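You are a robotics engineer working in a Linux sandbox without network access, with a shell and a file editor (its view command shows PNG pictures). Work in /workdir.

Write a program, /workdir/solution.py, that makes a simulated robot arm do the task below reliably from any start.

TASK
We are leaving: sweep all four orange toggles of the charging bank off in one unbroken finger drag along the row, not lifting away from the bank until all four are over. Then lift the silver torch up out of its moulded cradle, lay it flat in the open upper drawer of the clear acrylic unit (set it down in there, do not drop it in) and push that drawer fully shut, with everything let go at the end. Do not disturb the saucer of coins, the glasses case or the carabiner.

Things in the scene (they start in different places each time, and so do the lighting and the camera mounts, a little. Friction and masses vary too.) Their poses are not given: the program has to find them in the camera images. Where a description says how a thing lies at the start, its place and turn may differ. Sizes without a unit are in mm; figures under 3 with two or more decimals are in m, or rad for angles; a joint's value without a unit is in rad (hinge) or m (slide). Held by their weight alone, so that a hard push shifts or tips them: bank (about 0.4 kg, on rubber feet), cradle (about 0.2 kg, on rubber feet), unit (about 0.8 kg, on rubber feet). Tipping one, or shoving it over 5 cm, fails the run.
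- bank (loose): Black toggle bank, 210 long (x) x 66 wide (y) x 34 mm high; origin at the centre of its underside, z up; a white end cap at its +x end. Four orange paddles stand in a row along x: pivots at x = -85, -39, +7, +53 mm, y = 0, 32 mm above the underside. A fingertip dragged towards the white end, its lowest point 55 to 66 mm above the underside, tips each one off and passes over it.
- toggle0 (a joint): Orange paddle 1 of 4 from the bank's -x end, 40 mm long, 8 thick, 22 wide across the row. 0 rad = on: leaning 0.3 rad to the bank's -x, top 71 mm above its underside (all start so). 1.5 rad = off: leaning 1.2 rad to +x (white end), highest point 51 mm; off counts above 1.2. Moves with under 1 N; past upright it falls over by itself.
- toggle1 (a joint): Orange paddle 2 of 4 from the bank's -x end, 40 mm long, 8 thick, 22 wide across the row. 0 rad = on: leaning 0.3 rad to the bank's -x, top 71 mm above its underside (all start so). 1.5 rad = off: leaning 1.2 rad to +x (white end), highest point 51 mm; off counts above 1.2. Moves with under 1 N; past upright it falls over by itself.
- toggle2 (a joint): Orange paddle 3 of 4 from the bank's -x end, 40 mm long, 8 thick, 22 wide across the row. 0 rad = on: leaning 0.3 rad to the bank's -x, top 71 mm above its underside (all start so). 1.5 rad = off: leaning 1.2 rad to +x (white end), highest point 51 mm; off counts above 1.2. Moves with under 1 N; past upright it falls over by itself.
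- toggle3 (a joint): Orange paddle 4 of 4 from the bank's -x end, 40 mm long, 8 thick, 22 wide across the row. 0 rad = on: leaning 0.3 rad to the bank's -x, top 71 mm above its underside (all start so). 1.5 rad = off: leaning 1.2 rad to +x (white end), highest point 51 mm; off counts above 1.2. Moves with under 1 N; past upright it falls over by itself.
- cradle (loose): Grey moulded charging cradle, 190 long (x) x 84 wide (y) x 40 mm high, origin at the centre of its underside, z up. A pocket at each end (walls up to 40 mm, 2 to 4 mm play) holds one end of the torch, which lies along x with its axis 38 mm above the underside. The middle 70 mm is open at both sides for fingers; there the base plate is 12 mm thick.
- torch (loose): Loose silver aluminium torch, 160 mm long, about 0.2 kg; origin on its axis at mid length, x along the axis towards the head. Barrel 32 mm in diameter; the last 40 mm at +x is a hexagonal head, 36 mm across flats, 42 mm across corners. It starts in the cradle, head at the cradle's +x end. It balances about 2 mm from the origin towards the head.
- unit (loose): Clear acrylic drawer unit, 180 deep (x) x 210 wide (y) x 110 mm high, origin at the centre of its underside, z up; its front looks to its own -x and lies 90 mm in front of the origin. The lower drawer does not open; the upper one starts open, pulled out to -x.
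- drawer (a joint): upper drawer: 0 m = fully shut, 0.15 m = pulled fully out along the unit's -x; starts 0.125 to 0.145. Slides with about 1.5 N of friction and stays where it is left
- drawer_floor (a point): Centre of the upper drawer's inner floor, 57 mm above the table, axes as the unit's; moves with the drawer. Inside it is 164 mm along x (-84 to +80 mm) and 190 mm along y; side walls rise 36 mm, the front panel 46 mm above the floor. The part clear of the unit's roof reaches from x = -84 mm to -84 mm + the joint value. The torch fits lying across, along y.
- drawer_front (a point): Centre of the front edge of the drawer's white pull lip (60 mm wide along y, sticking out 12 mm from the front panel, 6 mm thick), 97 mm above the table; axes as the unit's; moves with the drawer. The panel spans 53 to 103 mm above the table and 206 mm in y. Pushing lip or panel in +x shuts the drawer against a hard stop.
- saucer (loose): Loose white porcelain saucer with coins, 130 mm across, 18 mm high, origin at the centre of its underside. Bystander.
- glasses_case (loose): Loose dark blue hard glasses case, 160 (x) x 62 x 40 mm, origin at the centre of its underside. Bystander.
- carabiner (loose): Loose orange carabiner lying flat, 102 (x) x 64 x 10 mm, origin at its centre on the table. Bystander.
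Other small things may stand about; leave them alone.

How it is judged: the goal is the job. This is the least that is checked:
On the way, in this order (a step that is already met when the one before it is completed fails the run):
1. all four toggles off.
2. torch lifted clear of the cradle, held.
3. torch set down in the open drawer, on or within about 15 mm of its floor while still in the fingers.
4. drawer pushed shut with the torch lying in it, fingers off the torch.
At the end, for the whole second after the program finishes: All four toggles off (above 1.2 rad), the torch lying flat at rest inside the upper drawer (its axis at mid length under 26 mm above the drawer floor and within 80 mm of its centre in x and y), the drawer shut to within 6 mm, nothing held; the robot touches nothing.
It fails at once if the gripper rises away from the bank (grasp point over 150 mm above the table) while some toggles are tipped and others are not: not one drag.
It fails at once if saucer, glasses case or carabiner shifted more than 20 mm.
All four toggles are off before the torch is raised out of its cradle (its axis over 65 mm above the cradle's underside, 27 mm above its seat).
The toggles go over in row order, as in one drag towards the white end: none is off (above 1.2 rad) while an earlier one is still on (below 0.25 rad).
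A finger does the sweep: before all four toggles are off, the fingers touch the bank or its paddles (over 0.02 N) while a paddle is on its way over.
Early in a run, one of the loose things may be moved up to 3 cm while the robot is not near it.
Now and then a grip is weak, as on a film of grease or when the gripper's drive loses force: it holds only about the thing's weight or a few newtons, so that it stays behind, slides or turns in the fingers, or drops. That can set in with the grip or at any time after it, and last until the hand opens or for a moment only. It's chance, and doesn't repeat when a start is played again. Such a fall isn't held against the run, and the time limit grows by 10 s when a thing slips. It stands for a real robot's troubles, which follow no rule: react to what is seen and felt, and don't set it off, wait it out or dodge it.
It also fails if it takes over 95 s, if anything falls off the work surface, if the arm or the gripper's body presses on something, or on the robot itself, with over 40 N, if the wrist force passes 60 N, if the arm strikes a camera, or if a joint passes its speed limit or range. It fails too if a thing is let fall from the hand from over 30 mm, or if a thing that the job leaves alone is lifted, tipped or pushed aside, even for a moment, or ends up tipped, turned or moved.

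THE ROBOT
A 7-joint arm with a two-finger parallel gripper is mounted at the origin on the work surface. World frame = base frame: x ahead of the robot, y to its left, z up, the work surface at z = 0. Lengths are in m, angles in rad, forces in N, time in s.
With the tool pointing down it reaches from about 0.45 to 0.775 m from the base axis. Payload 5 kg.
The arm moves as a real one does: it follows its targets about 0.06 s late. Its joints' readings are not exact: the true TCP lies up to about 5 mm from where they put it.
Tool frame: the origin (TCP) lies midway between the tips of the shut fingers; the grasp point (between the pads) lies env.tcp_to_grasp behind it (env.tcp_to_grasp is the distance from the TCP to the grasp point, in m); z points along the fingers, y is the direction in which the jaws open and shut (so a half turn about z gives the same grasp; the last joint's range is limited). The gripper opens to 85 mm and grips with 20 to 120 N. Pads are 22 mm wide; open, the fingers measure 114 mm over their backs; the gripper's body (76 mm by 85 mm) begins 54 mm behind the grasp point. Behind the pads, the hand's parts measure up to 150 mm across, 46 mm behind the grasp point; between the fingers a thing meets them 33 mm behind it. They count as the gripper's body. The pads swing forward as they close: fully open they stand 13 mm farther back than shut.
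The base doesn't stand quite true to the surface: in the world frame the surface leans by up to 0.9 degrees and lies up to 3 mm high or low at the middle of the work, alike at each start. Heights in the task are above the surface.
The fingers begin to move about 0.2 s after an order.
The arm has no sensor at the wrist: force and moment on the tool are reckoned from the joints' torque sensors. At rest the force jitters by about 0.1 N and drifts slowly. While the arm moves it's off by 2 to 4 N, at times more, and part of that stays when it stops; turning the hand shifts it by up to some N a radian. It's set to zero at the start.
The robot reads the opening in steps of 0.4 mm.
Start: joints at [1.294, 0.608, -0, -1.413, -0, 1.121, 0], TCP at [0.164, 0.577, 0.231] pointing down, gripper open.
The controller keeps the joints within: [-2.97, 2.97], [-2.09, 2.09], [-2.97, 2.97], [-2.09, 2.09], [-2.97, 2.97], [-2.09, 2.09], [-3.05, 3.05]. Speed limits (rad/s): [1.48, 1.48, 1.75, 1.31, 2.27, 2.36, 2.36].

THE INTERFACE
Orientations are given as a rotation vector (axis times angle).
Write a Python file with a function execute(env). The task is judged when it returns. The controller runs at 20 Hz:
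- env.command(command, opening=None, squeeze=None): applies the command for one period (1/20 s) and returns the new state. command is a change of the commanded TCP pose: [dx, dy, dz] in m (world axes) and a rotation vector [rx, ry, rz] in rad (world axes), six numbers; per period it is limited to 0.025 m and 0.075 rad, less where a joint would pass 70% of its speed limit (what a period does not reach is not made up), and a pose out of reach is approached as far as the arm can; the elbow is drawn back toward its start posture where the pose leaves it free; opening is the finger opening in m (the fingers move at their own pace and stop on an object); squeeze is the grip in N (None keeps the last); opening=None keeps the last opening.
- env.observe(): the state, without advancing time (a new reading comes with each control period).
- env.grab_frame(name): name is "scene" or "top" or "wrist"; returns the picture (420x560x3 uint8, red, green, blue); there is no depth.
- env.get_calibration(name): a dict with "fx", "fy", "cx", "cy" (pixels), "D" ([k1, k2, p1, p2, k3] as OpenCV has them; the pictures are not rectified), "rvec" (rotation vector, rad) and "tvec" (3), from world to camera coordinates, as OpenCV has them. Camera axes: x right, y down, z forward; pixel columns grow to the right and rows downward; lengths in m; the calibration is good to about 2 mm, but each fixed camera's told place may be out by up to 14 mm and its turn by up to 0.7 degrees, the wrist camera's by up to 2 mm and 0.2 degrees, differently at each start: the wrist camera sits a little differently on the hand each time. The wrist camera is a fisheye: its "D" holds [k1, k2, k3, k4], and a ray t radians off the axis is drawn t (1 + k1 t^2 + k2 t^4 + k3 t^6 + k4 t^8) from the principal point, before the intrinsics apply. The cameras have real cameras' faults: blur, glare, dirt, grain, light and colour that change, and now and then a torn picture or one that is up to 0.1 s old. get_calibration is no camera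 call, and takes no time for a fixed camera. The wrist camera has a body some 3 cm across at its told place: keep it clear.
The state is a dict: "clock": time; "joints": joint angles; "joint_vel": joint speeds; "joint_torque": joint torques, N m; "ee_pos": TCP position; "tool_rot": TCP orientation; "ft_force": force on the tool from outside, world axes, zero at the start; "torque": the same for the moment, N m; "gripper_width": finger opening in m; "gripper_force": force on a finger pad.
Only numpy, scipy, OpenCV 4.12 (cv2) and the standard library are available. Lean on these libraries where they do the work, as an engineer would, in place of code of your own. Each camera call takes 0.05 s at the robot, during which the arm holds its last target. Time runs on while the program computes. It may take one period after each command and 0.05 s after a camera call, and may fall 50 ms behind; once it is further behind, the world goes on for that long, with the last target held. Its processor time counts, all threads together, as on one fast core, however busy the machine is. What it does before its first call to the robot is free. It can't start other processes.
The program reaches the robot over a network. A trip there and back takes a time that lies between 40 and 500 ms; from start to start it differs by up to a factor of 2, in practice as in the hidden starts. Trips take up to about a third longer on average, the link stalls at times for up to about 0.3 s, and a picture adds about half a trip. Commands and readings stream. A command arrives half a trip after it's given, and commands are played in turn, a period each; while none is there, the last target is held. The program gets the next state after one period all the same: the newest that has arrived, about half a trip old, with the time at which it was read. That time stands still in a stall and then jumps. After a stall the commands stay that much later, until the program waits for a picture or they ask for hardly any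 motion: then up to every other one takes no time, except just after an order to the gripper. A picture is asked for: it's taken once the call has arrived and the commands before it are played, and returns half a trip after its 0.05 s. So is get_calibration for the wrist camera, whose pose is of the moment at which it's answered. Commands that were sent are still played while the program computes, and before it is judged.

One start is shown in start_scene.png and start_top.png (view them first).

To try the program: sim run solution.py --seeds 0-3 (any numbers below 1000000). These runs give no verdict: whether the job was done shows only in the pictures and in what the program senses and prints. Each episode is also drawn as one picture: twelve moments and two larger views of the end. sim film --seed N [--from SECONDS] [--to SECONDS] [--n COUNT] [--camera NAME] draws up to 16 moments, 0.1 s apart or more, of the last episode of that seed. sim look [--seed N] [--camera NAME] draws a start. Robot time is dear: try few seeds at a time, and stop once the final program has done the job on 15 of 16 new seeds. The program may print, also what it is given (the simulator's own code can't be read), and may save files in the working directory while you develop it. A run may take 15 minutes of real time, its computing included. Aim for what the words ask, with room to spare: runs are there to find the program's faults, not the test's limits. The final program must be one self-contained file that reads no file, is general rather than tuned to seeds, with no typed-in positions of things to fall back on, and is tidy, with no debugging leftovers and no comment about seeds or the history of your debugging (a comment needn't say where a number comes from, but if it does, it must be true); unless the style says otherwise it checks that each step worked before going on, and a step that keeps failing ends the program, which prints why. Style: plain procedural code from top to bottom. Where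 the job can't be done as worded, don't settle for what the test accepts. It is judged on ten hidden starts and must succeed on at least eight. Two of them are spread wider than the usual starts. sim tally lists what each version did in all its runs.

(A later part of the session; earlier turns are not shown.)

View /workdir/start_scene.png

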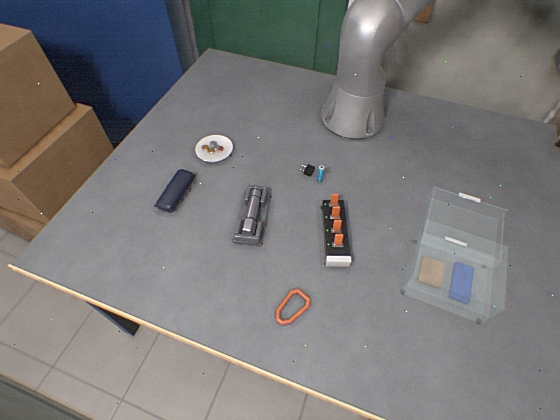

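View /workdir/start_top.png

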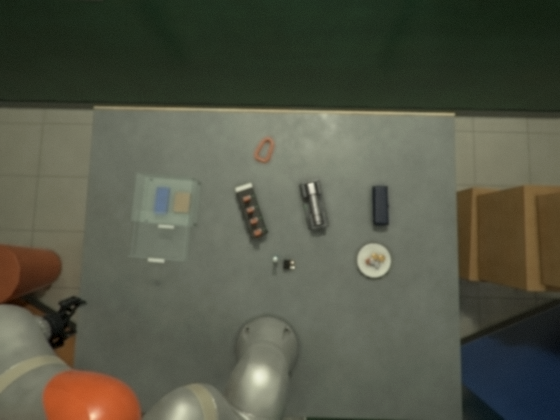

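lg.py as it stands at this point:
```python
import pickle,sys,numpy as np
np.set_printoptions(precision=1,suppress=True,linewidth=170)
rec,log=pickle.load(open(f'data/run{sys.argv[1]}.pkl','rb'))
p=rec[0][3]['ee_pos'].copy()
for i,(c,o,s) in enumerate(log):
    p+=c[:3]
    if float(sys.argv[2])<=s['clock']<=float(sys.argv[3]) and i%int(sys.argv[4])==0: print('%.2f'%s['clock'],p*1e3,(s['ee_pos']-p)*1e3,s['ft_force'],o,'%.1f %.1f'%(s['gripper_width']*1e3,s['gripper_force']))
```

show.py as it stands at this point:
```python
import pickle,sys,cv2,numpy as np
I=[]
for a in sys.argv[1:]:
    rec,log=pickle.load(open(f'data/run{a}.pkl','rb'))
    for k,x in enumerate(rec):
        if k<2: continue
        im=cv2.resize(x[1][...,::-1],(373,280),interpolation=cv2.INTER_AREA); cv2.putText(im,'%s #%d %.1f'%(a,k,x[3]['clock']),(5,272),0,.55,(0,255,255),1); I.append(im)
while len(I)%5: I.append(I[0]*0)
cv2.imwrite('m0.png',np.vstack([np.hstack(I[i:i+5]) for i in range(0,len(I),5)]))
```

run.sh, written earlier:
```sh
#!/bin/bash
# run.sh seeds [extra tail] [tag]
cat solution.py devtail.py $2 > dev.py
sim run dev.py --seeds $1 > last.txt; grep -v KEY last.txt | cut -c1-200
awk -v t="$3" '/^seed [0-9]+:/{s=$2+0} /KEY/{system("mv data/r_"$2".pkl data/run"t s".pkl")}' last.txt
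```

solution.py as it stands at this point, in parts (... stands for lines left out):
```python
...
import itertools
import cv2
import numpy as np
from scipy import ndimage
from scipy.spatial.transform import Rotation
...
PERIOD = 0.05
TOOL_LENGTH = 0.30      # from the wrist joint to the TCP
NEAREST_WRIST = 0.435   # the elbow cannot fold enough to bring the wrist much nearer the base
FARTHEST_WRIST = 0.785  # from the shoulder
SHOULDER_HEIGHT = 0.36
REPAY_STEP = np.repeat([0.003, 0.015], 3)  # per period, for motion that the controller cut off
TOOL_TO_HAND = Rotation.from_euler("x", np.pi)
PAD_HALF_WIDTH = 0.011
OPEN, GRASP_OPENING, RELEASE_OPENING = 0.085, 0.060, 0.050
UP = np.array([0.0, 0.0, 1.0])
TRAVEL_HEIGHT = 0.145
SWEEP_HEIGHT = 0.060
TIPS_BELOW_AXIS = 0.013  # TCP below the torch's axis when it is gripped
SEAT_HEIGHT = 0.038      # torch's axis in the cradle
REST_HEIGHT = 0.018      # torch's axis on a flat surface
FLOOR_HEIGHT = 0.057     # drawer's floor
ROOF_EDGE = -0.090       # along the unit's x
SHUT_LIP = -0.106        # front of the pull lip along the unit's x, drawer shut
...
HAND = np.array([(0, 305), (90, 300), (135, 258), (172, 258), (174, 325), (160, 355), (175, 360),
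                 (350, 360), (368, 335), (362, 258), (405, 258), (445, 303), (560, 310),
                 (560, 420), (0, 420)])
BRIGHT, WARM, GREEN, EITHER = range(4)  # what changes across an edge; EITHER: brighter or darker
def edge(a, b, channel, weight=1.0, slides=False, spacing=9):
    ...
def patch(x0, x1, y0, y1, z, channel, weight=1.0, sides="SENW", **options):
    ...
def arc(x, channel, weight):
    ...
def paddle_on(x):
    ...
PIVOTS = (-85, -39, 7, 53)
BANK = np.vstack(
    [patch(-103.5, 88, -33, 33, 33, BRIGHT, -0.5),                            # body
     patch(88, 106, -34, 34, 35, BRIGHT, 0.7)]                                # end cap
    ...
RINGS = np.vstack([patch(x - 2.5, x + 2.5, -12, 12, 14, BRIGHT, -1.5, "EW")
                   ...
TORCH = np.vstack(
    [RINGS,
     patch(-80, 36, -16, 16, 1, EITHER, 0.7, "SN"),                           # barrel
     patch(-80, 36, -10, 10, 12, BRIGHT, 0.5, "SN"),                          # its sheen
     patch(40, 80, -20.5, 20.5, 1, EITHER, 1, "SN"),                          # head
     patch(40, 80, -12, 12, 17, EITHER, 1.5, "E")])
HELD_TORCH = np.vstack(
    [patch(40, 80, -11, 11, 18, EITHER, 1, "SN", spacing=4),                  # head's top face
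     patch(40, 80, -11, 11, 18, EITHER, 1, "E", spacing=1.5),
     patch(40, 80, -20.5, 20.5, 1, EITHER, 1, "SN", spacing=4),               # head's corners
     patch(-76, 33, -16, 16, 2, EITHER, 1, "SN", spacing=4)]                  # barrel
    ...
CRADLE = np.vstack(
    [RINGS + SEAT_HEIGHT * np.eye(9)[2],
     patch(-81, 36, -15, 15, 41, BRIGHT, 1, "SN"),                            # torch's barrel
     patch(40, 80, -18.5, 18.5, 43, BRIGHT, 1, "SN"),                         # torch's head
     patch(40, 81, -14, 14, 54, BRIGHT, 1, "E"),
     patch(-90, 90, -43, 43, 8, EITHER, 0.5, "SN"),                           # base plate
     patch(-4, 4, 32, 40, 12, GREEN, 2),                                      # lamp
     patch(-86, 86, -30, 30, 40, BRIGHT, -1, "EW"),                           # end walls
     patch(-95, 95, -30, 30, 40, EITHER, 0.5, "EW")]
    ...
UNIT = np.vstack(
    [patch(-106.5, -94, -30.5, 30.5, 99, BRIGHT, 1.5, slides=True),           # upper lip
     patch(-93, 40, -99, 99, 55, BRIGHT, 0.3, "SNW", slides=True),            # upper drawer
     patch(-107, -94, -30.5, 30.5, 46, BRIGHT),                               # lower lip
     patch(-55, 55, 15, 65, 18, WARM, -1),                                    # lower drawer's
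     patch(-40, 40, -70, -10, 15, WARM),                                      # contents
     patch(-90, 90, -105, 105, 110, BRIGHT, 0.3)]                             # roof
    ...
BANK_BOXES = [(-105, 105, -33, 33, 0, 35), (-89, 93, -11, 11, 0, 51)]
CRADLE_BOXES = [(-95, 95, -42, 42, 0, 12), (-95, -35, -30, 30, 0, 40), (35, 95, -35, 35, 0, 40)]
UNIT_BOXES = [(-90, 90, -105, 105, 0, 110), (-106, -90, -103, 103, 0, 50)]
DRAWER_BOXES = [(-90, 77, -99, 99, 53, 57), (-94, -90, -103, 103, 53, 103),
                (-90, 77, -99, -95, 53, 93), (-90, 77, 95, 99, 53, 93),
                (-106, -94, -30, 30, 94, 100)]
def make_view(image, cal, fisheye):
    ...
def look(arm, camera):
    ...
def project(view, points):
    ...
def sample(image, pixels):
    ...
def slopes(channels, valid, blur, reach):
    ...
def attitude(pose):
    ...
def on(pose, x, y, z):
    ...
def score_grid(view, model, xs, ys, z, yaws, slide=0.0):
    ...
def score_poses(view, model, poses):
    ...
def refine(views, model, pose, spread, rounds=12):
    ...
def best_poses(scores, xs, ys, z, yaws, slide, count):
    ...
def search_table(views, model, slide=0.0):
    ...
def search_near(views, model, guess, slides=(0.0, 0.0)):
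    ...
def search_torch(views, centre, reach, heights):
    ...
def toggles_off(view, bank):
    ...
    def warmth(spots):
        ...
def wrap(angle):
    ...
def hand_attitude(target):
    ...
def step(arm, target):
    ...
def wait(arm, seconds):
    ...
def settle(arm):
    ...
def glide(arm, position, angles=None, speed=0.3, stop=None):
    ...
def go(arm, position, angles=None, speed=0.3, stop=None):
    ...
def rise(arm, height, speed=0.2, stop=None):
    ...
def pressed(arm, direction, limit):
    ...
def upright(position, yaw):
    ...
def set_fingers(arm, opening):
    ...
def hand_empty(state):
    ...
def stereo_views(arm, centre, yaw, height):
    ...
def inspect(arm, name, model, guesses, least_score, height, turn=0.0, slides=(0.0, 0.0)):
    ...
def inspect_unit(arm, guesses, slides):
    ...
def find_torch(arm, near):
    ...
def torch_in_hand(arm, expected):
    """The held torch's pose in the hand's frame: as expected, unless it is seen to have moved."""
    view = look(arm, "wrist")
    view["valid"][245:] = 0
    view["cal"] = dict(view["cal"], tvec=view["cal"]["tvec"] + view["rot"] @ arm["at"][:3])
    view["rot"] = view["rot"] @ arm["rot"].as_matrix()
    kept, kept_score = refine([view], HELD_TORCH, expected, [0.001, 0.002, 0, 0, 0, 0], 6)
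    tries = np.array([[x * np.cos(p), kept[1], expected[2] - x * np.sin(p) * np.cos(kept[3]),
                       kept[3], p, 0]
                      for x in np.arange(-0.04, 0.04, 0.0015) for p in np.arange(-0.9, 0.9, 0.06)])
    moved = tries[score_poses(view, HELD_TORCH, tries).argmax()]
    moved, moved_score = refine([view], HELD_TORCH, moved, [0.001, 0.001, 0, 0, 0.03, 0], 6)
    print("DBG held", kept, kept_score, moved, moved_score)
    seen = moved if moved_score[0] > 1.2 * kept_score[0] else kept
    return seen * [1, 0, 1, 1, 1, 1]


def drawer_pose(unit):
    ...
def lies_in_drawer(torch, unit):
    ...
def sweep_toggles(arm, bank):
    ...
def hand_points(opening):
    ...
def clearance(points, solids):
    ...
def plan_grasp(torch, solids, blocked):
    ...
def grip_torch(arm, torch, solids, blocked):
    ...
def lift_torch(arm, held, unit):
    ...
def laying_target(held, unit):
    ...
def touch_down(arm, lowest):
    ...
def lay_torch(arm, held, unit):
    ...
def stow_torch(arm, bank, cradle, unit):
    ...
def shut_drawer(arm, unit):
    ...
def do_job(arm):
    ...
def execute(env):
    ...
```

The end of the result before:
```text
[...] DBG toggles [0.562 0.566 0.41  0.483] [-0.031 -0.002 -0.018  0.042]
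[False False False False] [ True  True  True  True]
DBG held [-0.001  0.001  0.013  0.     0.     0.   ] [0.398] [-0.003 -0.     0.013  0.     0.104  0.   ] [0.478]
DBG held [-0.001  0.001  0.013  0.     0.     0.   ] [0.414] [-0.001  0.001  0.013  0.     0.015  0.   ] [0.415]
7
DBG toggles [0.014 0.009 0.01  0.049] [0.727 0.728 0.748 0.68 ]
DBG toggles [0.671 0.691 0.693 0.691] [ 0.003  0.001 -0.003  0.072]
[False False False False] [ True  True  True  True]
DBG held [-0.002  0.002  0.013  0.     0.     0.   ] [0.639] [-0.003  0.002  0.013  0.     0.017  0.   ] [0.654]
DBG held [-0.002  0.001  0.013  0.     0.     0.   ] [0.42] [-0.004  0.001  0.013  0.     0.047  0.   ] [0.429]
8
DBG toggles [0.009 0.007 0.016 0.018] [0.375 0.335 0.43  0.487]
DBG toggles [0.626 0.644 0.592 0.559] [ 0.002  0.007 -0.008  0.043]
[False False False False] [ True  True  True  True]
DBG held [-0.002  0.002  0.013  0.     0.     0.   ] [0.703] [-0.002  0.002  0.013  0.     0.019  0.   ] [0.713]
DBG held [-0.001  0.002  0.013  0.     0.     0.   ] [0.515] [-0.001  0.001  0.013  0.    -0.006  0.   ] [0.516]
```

```bash
cd /workdir; python3 - <<'E'
s=open('solution.py').read()
s=s.replace('''    return seen * [1, 0, 1, 1, 1, 1]''','''    if abs(seen[4] - expected[4]) < 0.18:  # one picture cannot tell a smaller turn
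        seen[4] = expected[4]
    return seen * [1, 0, 1, 1, 1, 1]''')
open('solution.py','w').write(s)
E
cat > mkhook.sh <<'E'
cat > hook.py <<F
def HOOK(s,o):
    if s.log and s.log[-1][2]['gripper_force']>60 and .026<s.log[-1][2]['gripper_width'] and not hasattr(s,'n0'): s.n0=len(s.log)
    if hasattr(s,'n0') and $1<=len(s.log)-s.n0<$1+$2: return $3
    return o
F
E
./run.sh 9-12 | grep -v 'drawn\|printed'; bash mkhook.sh 50 8 0.036; ./run.sh 13-14 hook.py d| grep -v 'printed'
```

```text
seed 9: ran (57.79 s, 4.11 s of it while the program computed)
  peaks (forces smoothed over 0.04 s; joint_speed as a share of its limit): {'wrist_N': 11.41, 'joint_speed': 0.7}
    DBG toggle bank 7.5833 [ 0.5526 -0.2676 -0.      0.1542  0.      0.    ] [1.5526 1.5341] [ 0.001 -0.003 -0.     0.05 ]
    DBG toggles [0.6301 0.6494 0.6281 0.5909] [-0.0852 -0.0865 -0.095  -0.0822]
    DBG make up [ 0.0028 -0.0003  0.      0.0001 -0.      0.0001]
    DBG drawer unit 20.6333 [ 0.7402  0.2951  0.0056 -0.1011  0.      0.1396] [1.5642 1.572 ] [0.009 0.006 0.006 0.004]
    DBG make up [-0.0105 -0.0156 -0.0042  0.0001 -0.0001 -0.0533]
    DBG torch in its cradle 25.525 [ 0.5308 -0.1087  0.0018  0.3182  0.      0.    ] [0.8387 0.774 ] [ 0.006 -0.002  0.002  0.004]
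    DBG grasp (np.float64(0.011000000000000003), (0, 0, 0, 0), array([ 0.5327, -0.1081,  0.0268,  0.3182,  0.    ,  0.    ]), 0.06)
    DBG held [-0.0017  0.0006  0.013   0.      0.      0.    ] [0.5934] [-0.0031  0.0008  0.013   0.      0.0324  0.    ] [0.6093]
    DBG held [-0.0016  0.0005  0.013   0.      0.      0.    ] [0.578] [-0.0025  0.0011  0.0131  0.      0.0787  0.    ] [0.6121]
    DBG touch 38.375 -0.0033000000000000113 False
    DBG make up [ 0.0041 -0.0005 -0.     -0.0001  0.     -0.    ]
    DBG drawer unit 43.575 [ 0.7403  0.295   0.0054 -0.1007  0.      0.1391] [1.4863 1.505 ] [ 0. -0. -0.  0.]
    DBG laid [-0.1591  0.      0.0724] [ 1.571 -0.01 ] 1.0637644819620218
    DBG drawer unit 55.7833 [ 0.7413  0.2949  0.0057 -0.1038  0.      0.0007] [1.0696 1.0706] [ 0.001 -0.     0.    -0.003]
    DBG end [-0.0213 -0.0003  0.0723] [ 1.5694 -0.0368] 1.0814145021298647
    Done: toggles off, torch in the drawer, drawer shut.
seed 10: ran (57.46 s, 4.15 s of it while the program computed)
  peaks (forces smoothed over 0.04 s; joint_speed as a share of its limit): {'wrist_N': 10.62, 'joint_speed': 0.7}
    DBG toggle bank 7.3333 [ 0.5784  0.028  -0.0006  0.0677  0.      0.    ] [1.6113 1.6079] [-0.    -0.004 -0.001 -0.037]
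    DBG toggles [0.544  0.5739 0.5528 0.5782] [-0.0123  0.0016 -0.0017  0.0466]
    DBG drawer unit 19.3667 [ 0.6877  0.2969  0.004  -0.1506  0.      0.1406] [1.4676 1.4143] [ 0.001 -0.028  0.004 -0.046]
    DBG torch in its cradle 24.0167 [ 0.4976 -0.3329 -0.0008  0.2638  0.      0.    ] [0.8531 0.7724] [ 0.    -0.005 -0.001  0.054]
    DBG grasp (np.float64(0.011000000000000003), (0, 0, 0, 0), array([ 0.4995, -0.3324,  0.0242,  0.2638,  0.    ,  0.    ]), 0.06)
    DBG held [-0.0024  0.0026  0.013   0.      0.      0.    ] [0.6672] [-0.0028  0.0028  0.013   0.      0.0261  0.    ] [0.701]
    DBG held [-0.0021  0.0027  0.013   0.      0.      0.    ] [0.5127] [-0.0028  0.0029  0.013   0.      0.0264  0.    ] [0.5364]
    DBG touch 37.875 -0.002250000000000002 False
    DBG drawer unit 42.1083 [ 0.6876  0.2968  0.0041 -0.1512  0.      0.1406] [1.4814 1.4692] [-0.    -0.     0.    -0.001]
    DBG laid [-0.1631 -0.0006  0.0703] [ 1.5803 -0.0133] 1.0085060079746695
    DBG make up [ 0.006  -0.001  -0.0001  0.      0.0001 -0.    ]
    DBG drawer unit 55.4083 [ 0.6882  0.2965  0.0037 -0.152   0.      0.0011] [1.0603 1.135 ] [ 0.001 -0.    -0.    -0.001]
    DBG end [-0.0243 -0.0005  0.0718] [ 1.5734 -0.0297] 1.0690951555900805
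    Done: toggles off, torch in the drawer, drawer shut.
seed 11: ran (64.66 s, 5.59 s of it while the program computed)
  peaks (forces smoothed over 0.04 s; joint_speed as a share of its limit): {'wrist_N': 8.89, 'joint_speed': 0.67}
    DBG toggle bank 7.1 [ 0.5488  0.1108 -0.0002 -0.0216  0.      0.    ] [1.5959 1.6541] [ 0.011  0.011 -0.    -0.022]
    DBG toggles [0.5897 0.5738 0.5484 0.5506] [-0.0468 -0.0014 -0.0042  0.0265]
    DBG drawer unit 19.4917 [0.5853 0.4073 0.0054 0.006  0.     0.1352] [1.5215 1.4568] [0.002 0.037 0.005 0.006]
    DBG torch in its cradle 24.0833 [ 0.5431 -0.2764 -0.001  -0.2733  0.      0.    ] [0.9034 0.8375] [ 0.005  0.011 -0.001  0.041]
    DBG grasp (np.float64(0.011000000000000003), (0, 0, 0, 0), array([ 0.5451, -0.277 ,  0.024 , -0.2733,  0.    ,  0.    ]), 0.06)
    DBG held [-0.0023  0.      0.013   0.      0.      0.    ] [0.5151] [-0.0028  0.      0.013   0.      0.038   0.    ] [0.5724]
    DBG held [-0.0011  0.0001  0.013   0.      0.      0.    ] [0.4567] [-0.0011  0.0001  0.013   0.     -0.0028  0.    ] [0.4567]
    DBG touch 38.5583 -0.00474999999999999 False
    DBG drawer unit 43.2083 [0.5854 0.4071 0.005  0.0064 0.     0.1353] [1.4379 1.4939] [ 0. -0. -0.  0.]
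    DBG laid [-0.1574 -0.0021  0.0658] [1.5772 0.0331] 0.967277441729687
    The torch is not set down in the drawer: looking for it.
    DBG far 46.3167 [ 0.4289  0.4056  0.0784  1.56   -0.0538  0.    ] 0.992643622726286
    DBG close 49.9333 [ 0.4286  0.406   0.0793  1.565  -0.0529  0.    ] 0.9554860701476903
    DBG drawer unit 62.725 [0.5884 0.4073 0.0046 0.0042 0.     0.0005] [0.9729 1.0382] [ 0.003  0.    -0.    -0.002]
    DBG end [-0.0224 -0.0008  0.0735] [ 1.5584 -0.041 ] 1.1444164307674725
    Done: toggles off, torch in the drawer, drawer shut.
seed 12: ran (57.14 s, 4.17 s of it while the program computed)
  peaks (forces smoothed over 0.04 s; joint_speed as a share of its limit): {'wrist_N': 9.34, 'joint_speed': 0.62}
    DBG toggle bank 7.6417 [ 0.4866 -0.2162  0.0002 -0.3286  0.      0.    ] [1.5189 1.5577] [-0.002 -0.001  0.    -0.014]
    DBG toggles [0.8459 0.7543 0.8001 0.8305] [-0.0458 -0.033  -0.0451  0.0159]
    DBG drawer unit 20.0583 [ 0.6083  0.2355  0.0048 -0.0551  0.      0.1446] [1.3688 1.3139] [-0.02   0.014  0.005  0.05 ]
    DBG torch in its cradle 24.5 [ 0.631  -0.0649  0.0028 -0.292   0.      0.    ] [0.8738 0.9135] [-0.006  0.002  0.003  0.022]
    DBG grasp (np.float64(0.011), (0, 0, 0, 0), array([ 0.6329, -0.0654,  0.0278, -0.292 ,  0.    ,  0.    ]), 0.06)
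    DBG held [-0.0017  0.001   0.013   0.      0.      0.    ] [0.537] [-0.0037  0.0005  0.0135  0.      0.1056  0.    ] [0.6214]
    DBG held [-0.0011  0.0012  0.013   0.      0.      0.    ] [0.4381] [-0.0015  0.0013  0.013   0.      0.0266  0.    ] [0.4516]
    DBG touch 37.35 -0.003250000000000003 False
    DBG drawer unit 42.2167 [ 0.608   0.2357  0.005  -0.054   0.      0.1427] [1.3269 1.289 ] [-0.     0.     0.     0.001]
    DBG laid [-0.1603 -0.0019  0.0691] [1.5748 0.0043] 0.9228765364378014
    DBG drawer unit 55.0417 [ 0.6091  0.2358  0.0055 -0.0546  0.     -0.    ] [0.9227 0.9822] [ 0.001  0.     0.001 -0.001]
    DBG end [-0.0184 -0.0022  0.0694] [1.5706 0.0052] 0.8644070993790129
    Done: toggles off, torch in the drawer, drawer shut.
4 run
seed 13: ran (69.23 s, 4.74 s of it while the program computed)
  peaks (forces smoothed over 0.04 s; joint_speed as a share of its limit): {'wrist_N': 9.1, 'joint_speed': 0.7}
    DBG toggle bank 6.9833 [ 0.5811 -0.2663  0.0002 -0.0443  0.      0.    ] [1.6133 1.5796] [ 0.003 -0.002  0.     0.06 ]
    DBG toggles [0.6966 0.7321 0.711  0.6841] [-0.1194 -0.0822 -0.117  -0.0899]
    DBG drawer unit 19.4083 [ 0.6504  0.2811  0.0054 -0.0404  0.      0.1281] [1.469  1.4527] [-0.009 -0.026  0.005 -0.04 ]
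    DBG torch in its cradle 24.425 [ 0.6605 -0.0013  0.0017 -0.3805  0.      0.    ] [0.8622 0.8346] [ 0.001 -0.002  0.002  0.038]
    DBG grasp (np.float64(0.011000000000000003), (0, 0, 0, 0), array([ 0.6623, -0.002 ,  0.0267, -0.3805,  0.    ,  0.    ]), 0.06)
    DBG held [-0.0023  0.0002  0.013   0.      0.      0.    ] [0.6282] [-0.0026  0.0002  0.013   0.      0.0188  0.    ] [0.6412]
    The torch is not set down in the drawer: looking for it.
    DBG far 34.7417 [ 0.5819  0.1098  0.0217  0.2598 -0.0624  0.    ] 0.8779361265094994
    DBG close 38.5333 [ 0.5825  0.1059  0.0202  0.218  -0.0276  0.    ] 0.8355965116626055
    DBG grasp (np.float64(0.005159530815054325), (-0.01, 0, 0, 0.016), array([0.5746, 0.1041, 0.007 , 0.218 , 0.    , 0.    ]), 0.044)
    DBG held [ 0.0071  0.0002  0.0132  0.     -0.0276  0.    ] [0.528] [0.0066 0.0003 0.0128 0.     0.0229 0.    ] [0.6391]
    DBG held [ 0.0087  0.0002  0.0128  0.     -0.0276  0.    ] [0.6184] [0.0084 0.     0.0124 0.     0.0093 0.    ] [0.6514]
    DBG touch 50.5 -0.001842857142857146 False
    DBG drawer unit 54.9083 [ 0.6502  0.2811  0.0055 -0.0391  0.      0.1279] [1.4672 1.4547] [-0.     0.     0.     0.001]
    DBG laid [-0.1533 -0.0001  0.0755] [ 1.567 -0.054] 0.8278451104637871
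    DBG make up [ 0.0015 -0.0001  0.      0.     -0.      0.    ]
    DBG drawer unit 67.3833 [ 0.6509  0.281   0.0059 -0.0416  0.      0.0003] [1.019  1.0261] [ 0.001 -0.     0.    -0.003]
    DBG end [-0.0268 -0.0007  0.0728] [ 1.5661 -0.0224] 0.9540158093154765
    Done: toggles off, torch in the drawer, drawer shut.
seed 14: ran (50.09 s, 5.05 s of it while the program computed)
  peaks (forces smoothed over 0.04 s; joint_speed as a share of its limit): {'wrist_N': 51.36, 'joint_speed': 0.57}
    DBG toggle bank 6.725 [ 0.5785 -0.201   0.0001  0.267   0.      0.    ] [1.5689 1.6697] [ 0.    -0.009  0.    -0.047]
    DBG toggles [0.4889 0.6078 0.5969 0.5468] [-0.0513 -0.0289 -0.0324 -0.0172]
    DBG drawer unit 19.0917 [ 0.6711  0.2899  0.0044 -0.1263  0.      0.138 ] [1.404  1.4107] [ 0.025 -0.013  0.004 -0.022]
    DBG torch in its cradle 23.1083 [0.5626 0.064  0.0025 0.1707 0.     0.    ] [0.8643 0.87  ] [ 0.002 -0.005  0.003 -0.039]
    DBG grasp (np.float64(0.011000000000000003), (0, 0, 0, 0), array([0.5646, 0.0643, 0.0275, 0.1707, 0.    , 0.    ]), 0.06)
    DBG held [-0.0026  0.0004  0.013   0.      0.      0.    ] [0.5769] [-0.0031  0.0004  0.013   0.      0.0402  0.    ] [0.6487]
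    The torch is not set down in the drawer: looking for it.
    DBG far 33.7417 [ 0.554   0.2042  0.021   2.6981 -0.0647  0.    ] 0.8534442152856957
    DBG close 38.8583 [ 0.5523  0.2001  0.0178  2.716  -0.0143  0.    ] 0.8309621474965141
    DBG grasp (np.float64(-0.00021169785169358746), (0.02, -0.3, 0, 0.016), array([ 0.5358,  0.2076,  0.0057, -0.4256, -0.3   ,  0.    ]), 0.044)
    The fingers met something beside the torch.
    The torch is not set down in the drawer: looking for it.
    DBG far 44.65 [ 0.5539  0.1985  0.0182  2.7096 -0.0497  0.    ] 0.8457400124293488
    DBG close 48.1833 [ 0.5534  0.1977  0.0177  2.7076 -0.012   0.    ] 0.8447429314466478
    Stopped: there is no room for the fingers round the torch
seed 13 drawn, picture: /workdir/pics/film_23_13.png
seed 14 drawn, picture: /workdir/pics/film_23_14.png
2 run
```

View /workdir/pics/film_23_14.png

```bash
cd /workdir; python3 lg.py d14 40.3 42.3 1; python3 lg.py d14 28.7 30.2 2; python3 lg.py 11 37.4 39.2 2; python3 show.py d14 11
```

View /workdir/m0.png

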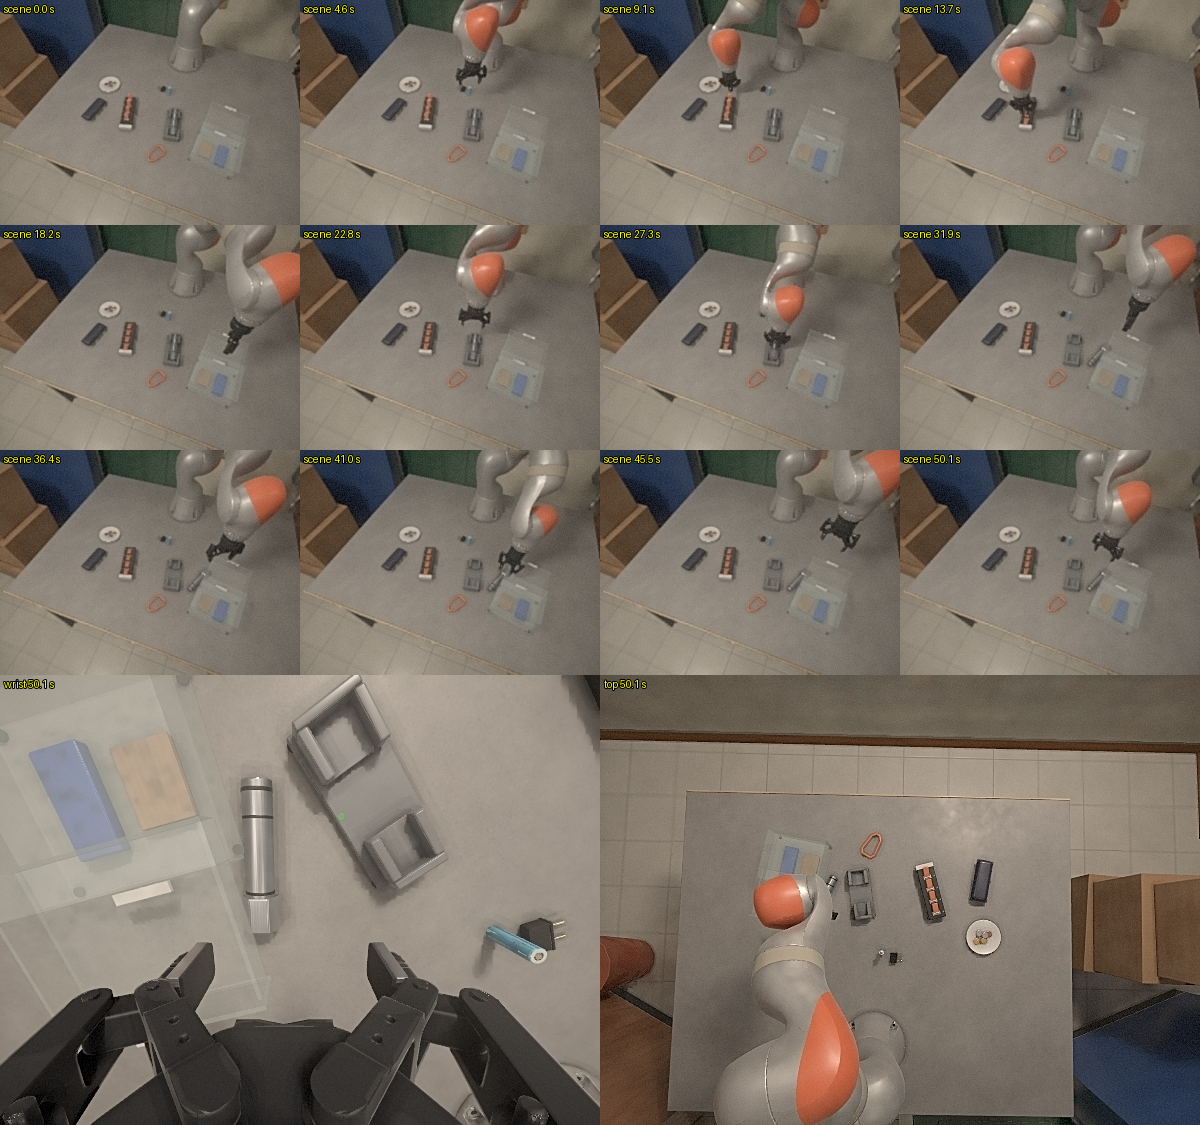

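```text
40.31 [512.9 217.9  86.9] [-0.3  0.2 -0.1] [ 0.1  1.8 -0. ] 0.044 43.9 0.0
40.36 [512.9 217.9  86.9] [-0.1  0.1 -0.1] [0.5 1.8 0.7] 0.044 43.9 0.0
40.41 [512.9 217.9  86.9] [-0.1  0.1 -0. ] [0.6 1.9 0.5] 0.044 43.9 0.0
40.46 [513.  217.9  86.5] [-0.2  0.1  0.3] [0.8 1.8 0.5] 0.044 43.9 0.0
40.51 [513.4 217.7  85. ] [-0.6  0.3  1.9] [0.6 1.8 0.5] 0.044 43.9 0.0
40.56 [514.3 217.3  82. ] [-1.3  0.6  4.6] [0.2 1.7 1.2] 0.044 43.9 0.0
40.60 [515.4 216.8  77.9] [-2.2  1.1  7.9] [0.  1.1 1.5] 0.044 43.9 0.0
40.65 [516.7 216.2  73.4] [-2.8  1.4 10.2] [-0.4  0.6  1.4] 0.044 43.9 0.0
40.71 [518.  215.6  68.9] [-2.9  1.4 10.4] [-0.2  1.   0.2] 0.044 43.9 0.0
40.76 [519.2 215.1  64.4] [-2.9  1.4 10.5] [-0.2  1.4 -0.1] 0.044 43.9 0.0
40.81 [520.5 214.5  59.9] [-2.9  1.4 10.5] [ 0.1  2.  -0.4] 0.044 43.9 0.0
40.86 [521.8 213.9  55.3] [-2.9  1.3 10.4] [ 1.1  1.8 -0.1] 0.044 43.9 0.0
40.91 [522.9 213.4  51.2] [-2.8  1.3 10. ] [ 0.2  0.6 -0. ] 0.044 43.9 0.0
40.96 [523.8 213.   48.2] [-2.1  1.3  8.8] [-1.9  0.6 22.7] 0.044 43.9 10.7
41.01 [523.7 213.   48.6] [-0.7  0.8  4.4] [-2.1  5.  10.5] 0.044 43.9 6.1
41.06 [523.3 213.2  50. ] [ 0.6  0.5 -0.2] [-11.5   4.6  51.6] 0.044 43.9 27.9
41.11 [522.5 213.6  52.9] [ 2.2  0.  -3.2] [-12.3   0.5  52.1] 0.044 43.9 27.4
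41.15 [521.4 214.1  56.8] [ 3.  -0.5 -6.5] [-1.2  0.5 22.2] 0.044 43.9 11.8
41.21 [520.2 214.7  61.1] [ 2.9 -1.  -8.7] [ 0.4 -0.1 -2.8] 0.044 43.9 0.0
41.25 [518.9 215.2  65.4] [  2.9  -1.4 -10.5] [ 0.1 -0.7 -2.1] 0.044 43.9 0.0
41.31 [517.7 215.8  69.7] [ 3.1 -1.3 -9.8] [ 0.9  1.4 -0.8] 0.044 43.9 0.0
41.36 [516.5 216.3  74. ] [ 2.9 -1.3 -9.9] [ 0.   0.8 -2.1] 0.044 43.9 0.0
41.41 [515.3 216.9  78.3] [ 2.8 -1.3 -9.9] [ 0.4  0.6 -1.7] 0.044 43.9 0.0
41.46 [514.2 217.4  82.3] [ 2.7 -1.2 -9.6] [-0.3  1.  -1. ] 0.044 43.9 0.0
41.51 [513.4 217.7  85.1] [ 2.3 -1.  -8.1] [ 0.1  0.4 -0.6] 0.044 43.9 0.0
41.56 [513.  217.9  86.6] [ 1.6 -0.7 -5.5] [-0.6  1.3  0.1] 0.044 43.9 0.0
41.61 [512.9 217.9  86.9] [ 0.8 -0.3 -2.6] [-0.   0.9  1.4] 0.044 43.9 0.0
41.66 [512.9 217.9  87.2] [ 0.3 -0.  -1. ] [ 0.2  0.4 -0.3] 0.085 43.9 0.0
41.71 [512.9 217.9  88.3] [ 0.1  0.1 -1.3] [ 0.1 -0.2 -0.6] 0.085 43.9 0.0
41.76 [512.9 217.9  91.1] [ 0.   0.  -3.8] [-0.2  0.5 -1.6] 0.085 43.9 0.0
41.81 [512.9 217.9  95.9] [-0.1  0.  -7.8] [-0.4  0.6 -2.3] 0.085 43.9 0.0
41.86 [512.9 217.9 102.8] [ -0.1  -0.  -12.6] [-0.2  0.7 -3.2] 0.085 43.9 0.0
41.91 [512.9 217.9 111.4] [ -0.2  -0.1 -17. ] [-0.6  0.1 -3.2] 0.085 47.5 0.0
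41.96 [512.9 217.9 120.5] [ -0.2  -0.1 -20. ] [-0.4  0.6 -4. ] 0.085 54.7 0.0
42.01 [512.9 217.9 129.1] [ -0.2  -0.1 -20.5] [-1.   1.2 -2.1] 0.085 61.8 0.0
42.05 [512.9 217.9 136. ] [ -0.1  -0.1 -19.9] [ 0.9  1.2 -0.3] 0.085 67.8 0.0
42.11 [512.9 217.9 140.8] [ -0.    0.  -14.5] [-0.5  1.  -0.5] 0.085 75.8 0.0
42.16 [512.9 217.9 143.6] [ 0.1  0.1 -9.7] [-0.9  0.8  0.3] 0.085 82.6 0.0
42.21 [512.9 217.9 144.7] [ 0.1  0.1 -5.3] [-0.2  0.8  1.5] 0.085 85.0 0.0
42.26 [512.9 217.9 145. ] [ 0.2  0.2 -2. ] [0.4 0.9 1.5] 0.085 85.0 0.0
28.79 [564.6  64.3 134.5] [ -0.1  -0.  -10.2] [ 0.8  0.3 -4.7] 0.0 29.9 69.3
28.83 [564.6  64.3 139. ] [ -0.1  -0.  -11. ] [-0.2  0.5 -3.7] 0.0 29.9 69.3
28.83 [564.6  64.6 139.4] [ -0.1  -0.3 -11.4] [-0.2  0.5 -3.7] 0.0 29.9 69.3
29.09 [563.8  68.4 139.4] [ 0.8 -4.1 -1.9] [ 0.   0.9 -4. ] 0.0 29.9 69.3
29.19 [561.4  80.  139.4] [  3.  -15.7  -1. ] [ 0.   0.7 -3.2] 0.0 29.9 69.3
29.29 [557.7  97.7 139.4] [  6.8 -33.2  -0. ] [ 0.3  0.  -3.7] 0.0 29.9 69.3
29.39 [553.8 116.8 139.4] [ 10.  -49.3  -0.1] [-0.7 -1.6 -2.6] 0.0 29.9 69.3
29.49 [549.9 135.9 139.4] [ 11.9 -58.2  -0.1] [ 0.5 -1.2 -2.4] 0.0 29.9 69.3
29.59 [546.  155.  139.4] [ 12.3 -60.3  -0.1] [-1.1  0.5 -2.6] 0.036 29.9 69.3
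29.69 [542.1 174.1 139.4] [ 12.3 -60.2  -0.1] [ 0.3  0.6 -3. ] 0.036 29.9 69.3
29.78 [538.1 193.2 139.4] [ 12.6 -61.8  -0.1] [-0.5  0.5 -3.4] 0.036 29.9 69.3
29.89 [534.2 212.3 139.4] [ 12.3 -60.2  -0.1] [-0.2 -0.8 -3.6] 0.036 29.9 69.3
29.98 [530.3 231.4 139.4] [ 12.6 -61.8  -0.1] [-0.8 -0.1 -1.3] 0.0 32.3 0.1
30.09 [526.4 250.5 139.4] [ 12.4 -60.2   0. ] [-0.4  0.8 -1.9] 0.0 35.9 0.0
30.19 [522.5 269.5 139.4] [ 12.2 -60.4  -0.1] [-2.6 -3.9 -1.8] 0.0 35.9 1.1
37.40 [427.6 407.5  70.2] [-0.  -0.   3.3] [ 0.9  0.2 -0.7] 0.0 29.9 69.3
37.50 [427.6 407.5  69.2] [-0.  -0.1  3.2] [ 0.4 -0.1 -1.1] 0.0 29.9 69.3
37.61 [427.6 407.5  68.2] [-0.  -0.   3.2] [ 0.8  0.3 -0.1] 0.0 29.9 69.3
37.71 [427.6 407.5  67.2] [-0.  -0.   3.2] [ 0.5  0.4 -1.5] 0.0 29.9 69.3
37.80 [427.6 407.5  66.2] [-0.1 -0.   3.2] [ 1.  -0.5 -0.8] 0.0 29.9 69.3
37.90 [427.6 407.5  65.2] [-0.  -0.   3.3] [ 0.2 -0.7  0. ] 0.0 29.9 69.3
38.01 [427.6 407.5  64.2] [-0.  -0.   3.2] [-0.2 -0.3 -0.9] 0.0 29.9 69.3
38.11 [427.6 407.5  63.2] [-0.  -0.   3.2] [-0.4 -0.   0.3] 0.0 29.9 69.3
38.21 [427.6 407.5  62.7] [0.  0.  2.8] [-0.3 -0.9  5.3] 0.0 29.9 69.8
38.31 [427.6 407.5  62.7] [0.1 0.1 1.9] [-0.8 -0.1  6.1] 0.0 29.9 70.0
38.41 [427.6 407.5  62.7] [0.  0.1 0.9] [-1.5 -0.3  7.1] 0.0 29.9 70.1
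38.49 [427.6 407.5  62.7] [0.  0.2 0.2] [-2.1  0.   6.5] 0.0 29.9 70.1
38.60 [427.6 407.5  62.7] [0.  0.2 0.2] [-1.6 -0.6  7. ] 0.05 29.9 70.1
38.71 [427.6 407.5  62.7] [0.1 0.2 0.2] [-1.5 -0.6  7.2] 0.05 29.9 70.1
38.80 [427.6 407.5  62.7] [0.  0.2 0.2] [-1.7 -0.6  7.1] 0.05 29.9 70.1
38.91 [427.6 407.5  62.7] [0.1 0.2 0.2] [-1.5 -0.6  7. ] 0.05 29.9 70.1
38.99 [427.6 407.5  62.7] [0.1 0.2 0.2] [-1.6 -0.6  6.9] 0.05 29.9 70.1
39.11 [427.6 407.5  62.7] [0.  0.  0.1] [ 0.2 -0.5  1.4] 0.05 39.5 0.0
39.20 [427.6 407.5  62.7] [-0.  0.  0.] [ 0.2 -0.3  1.4] 0.05 49.9 0.0
```

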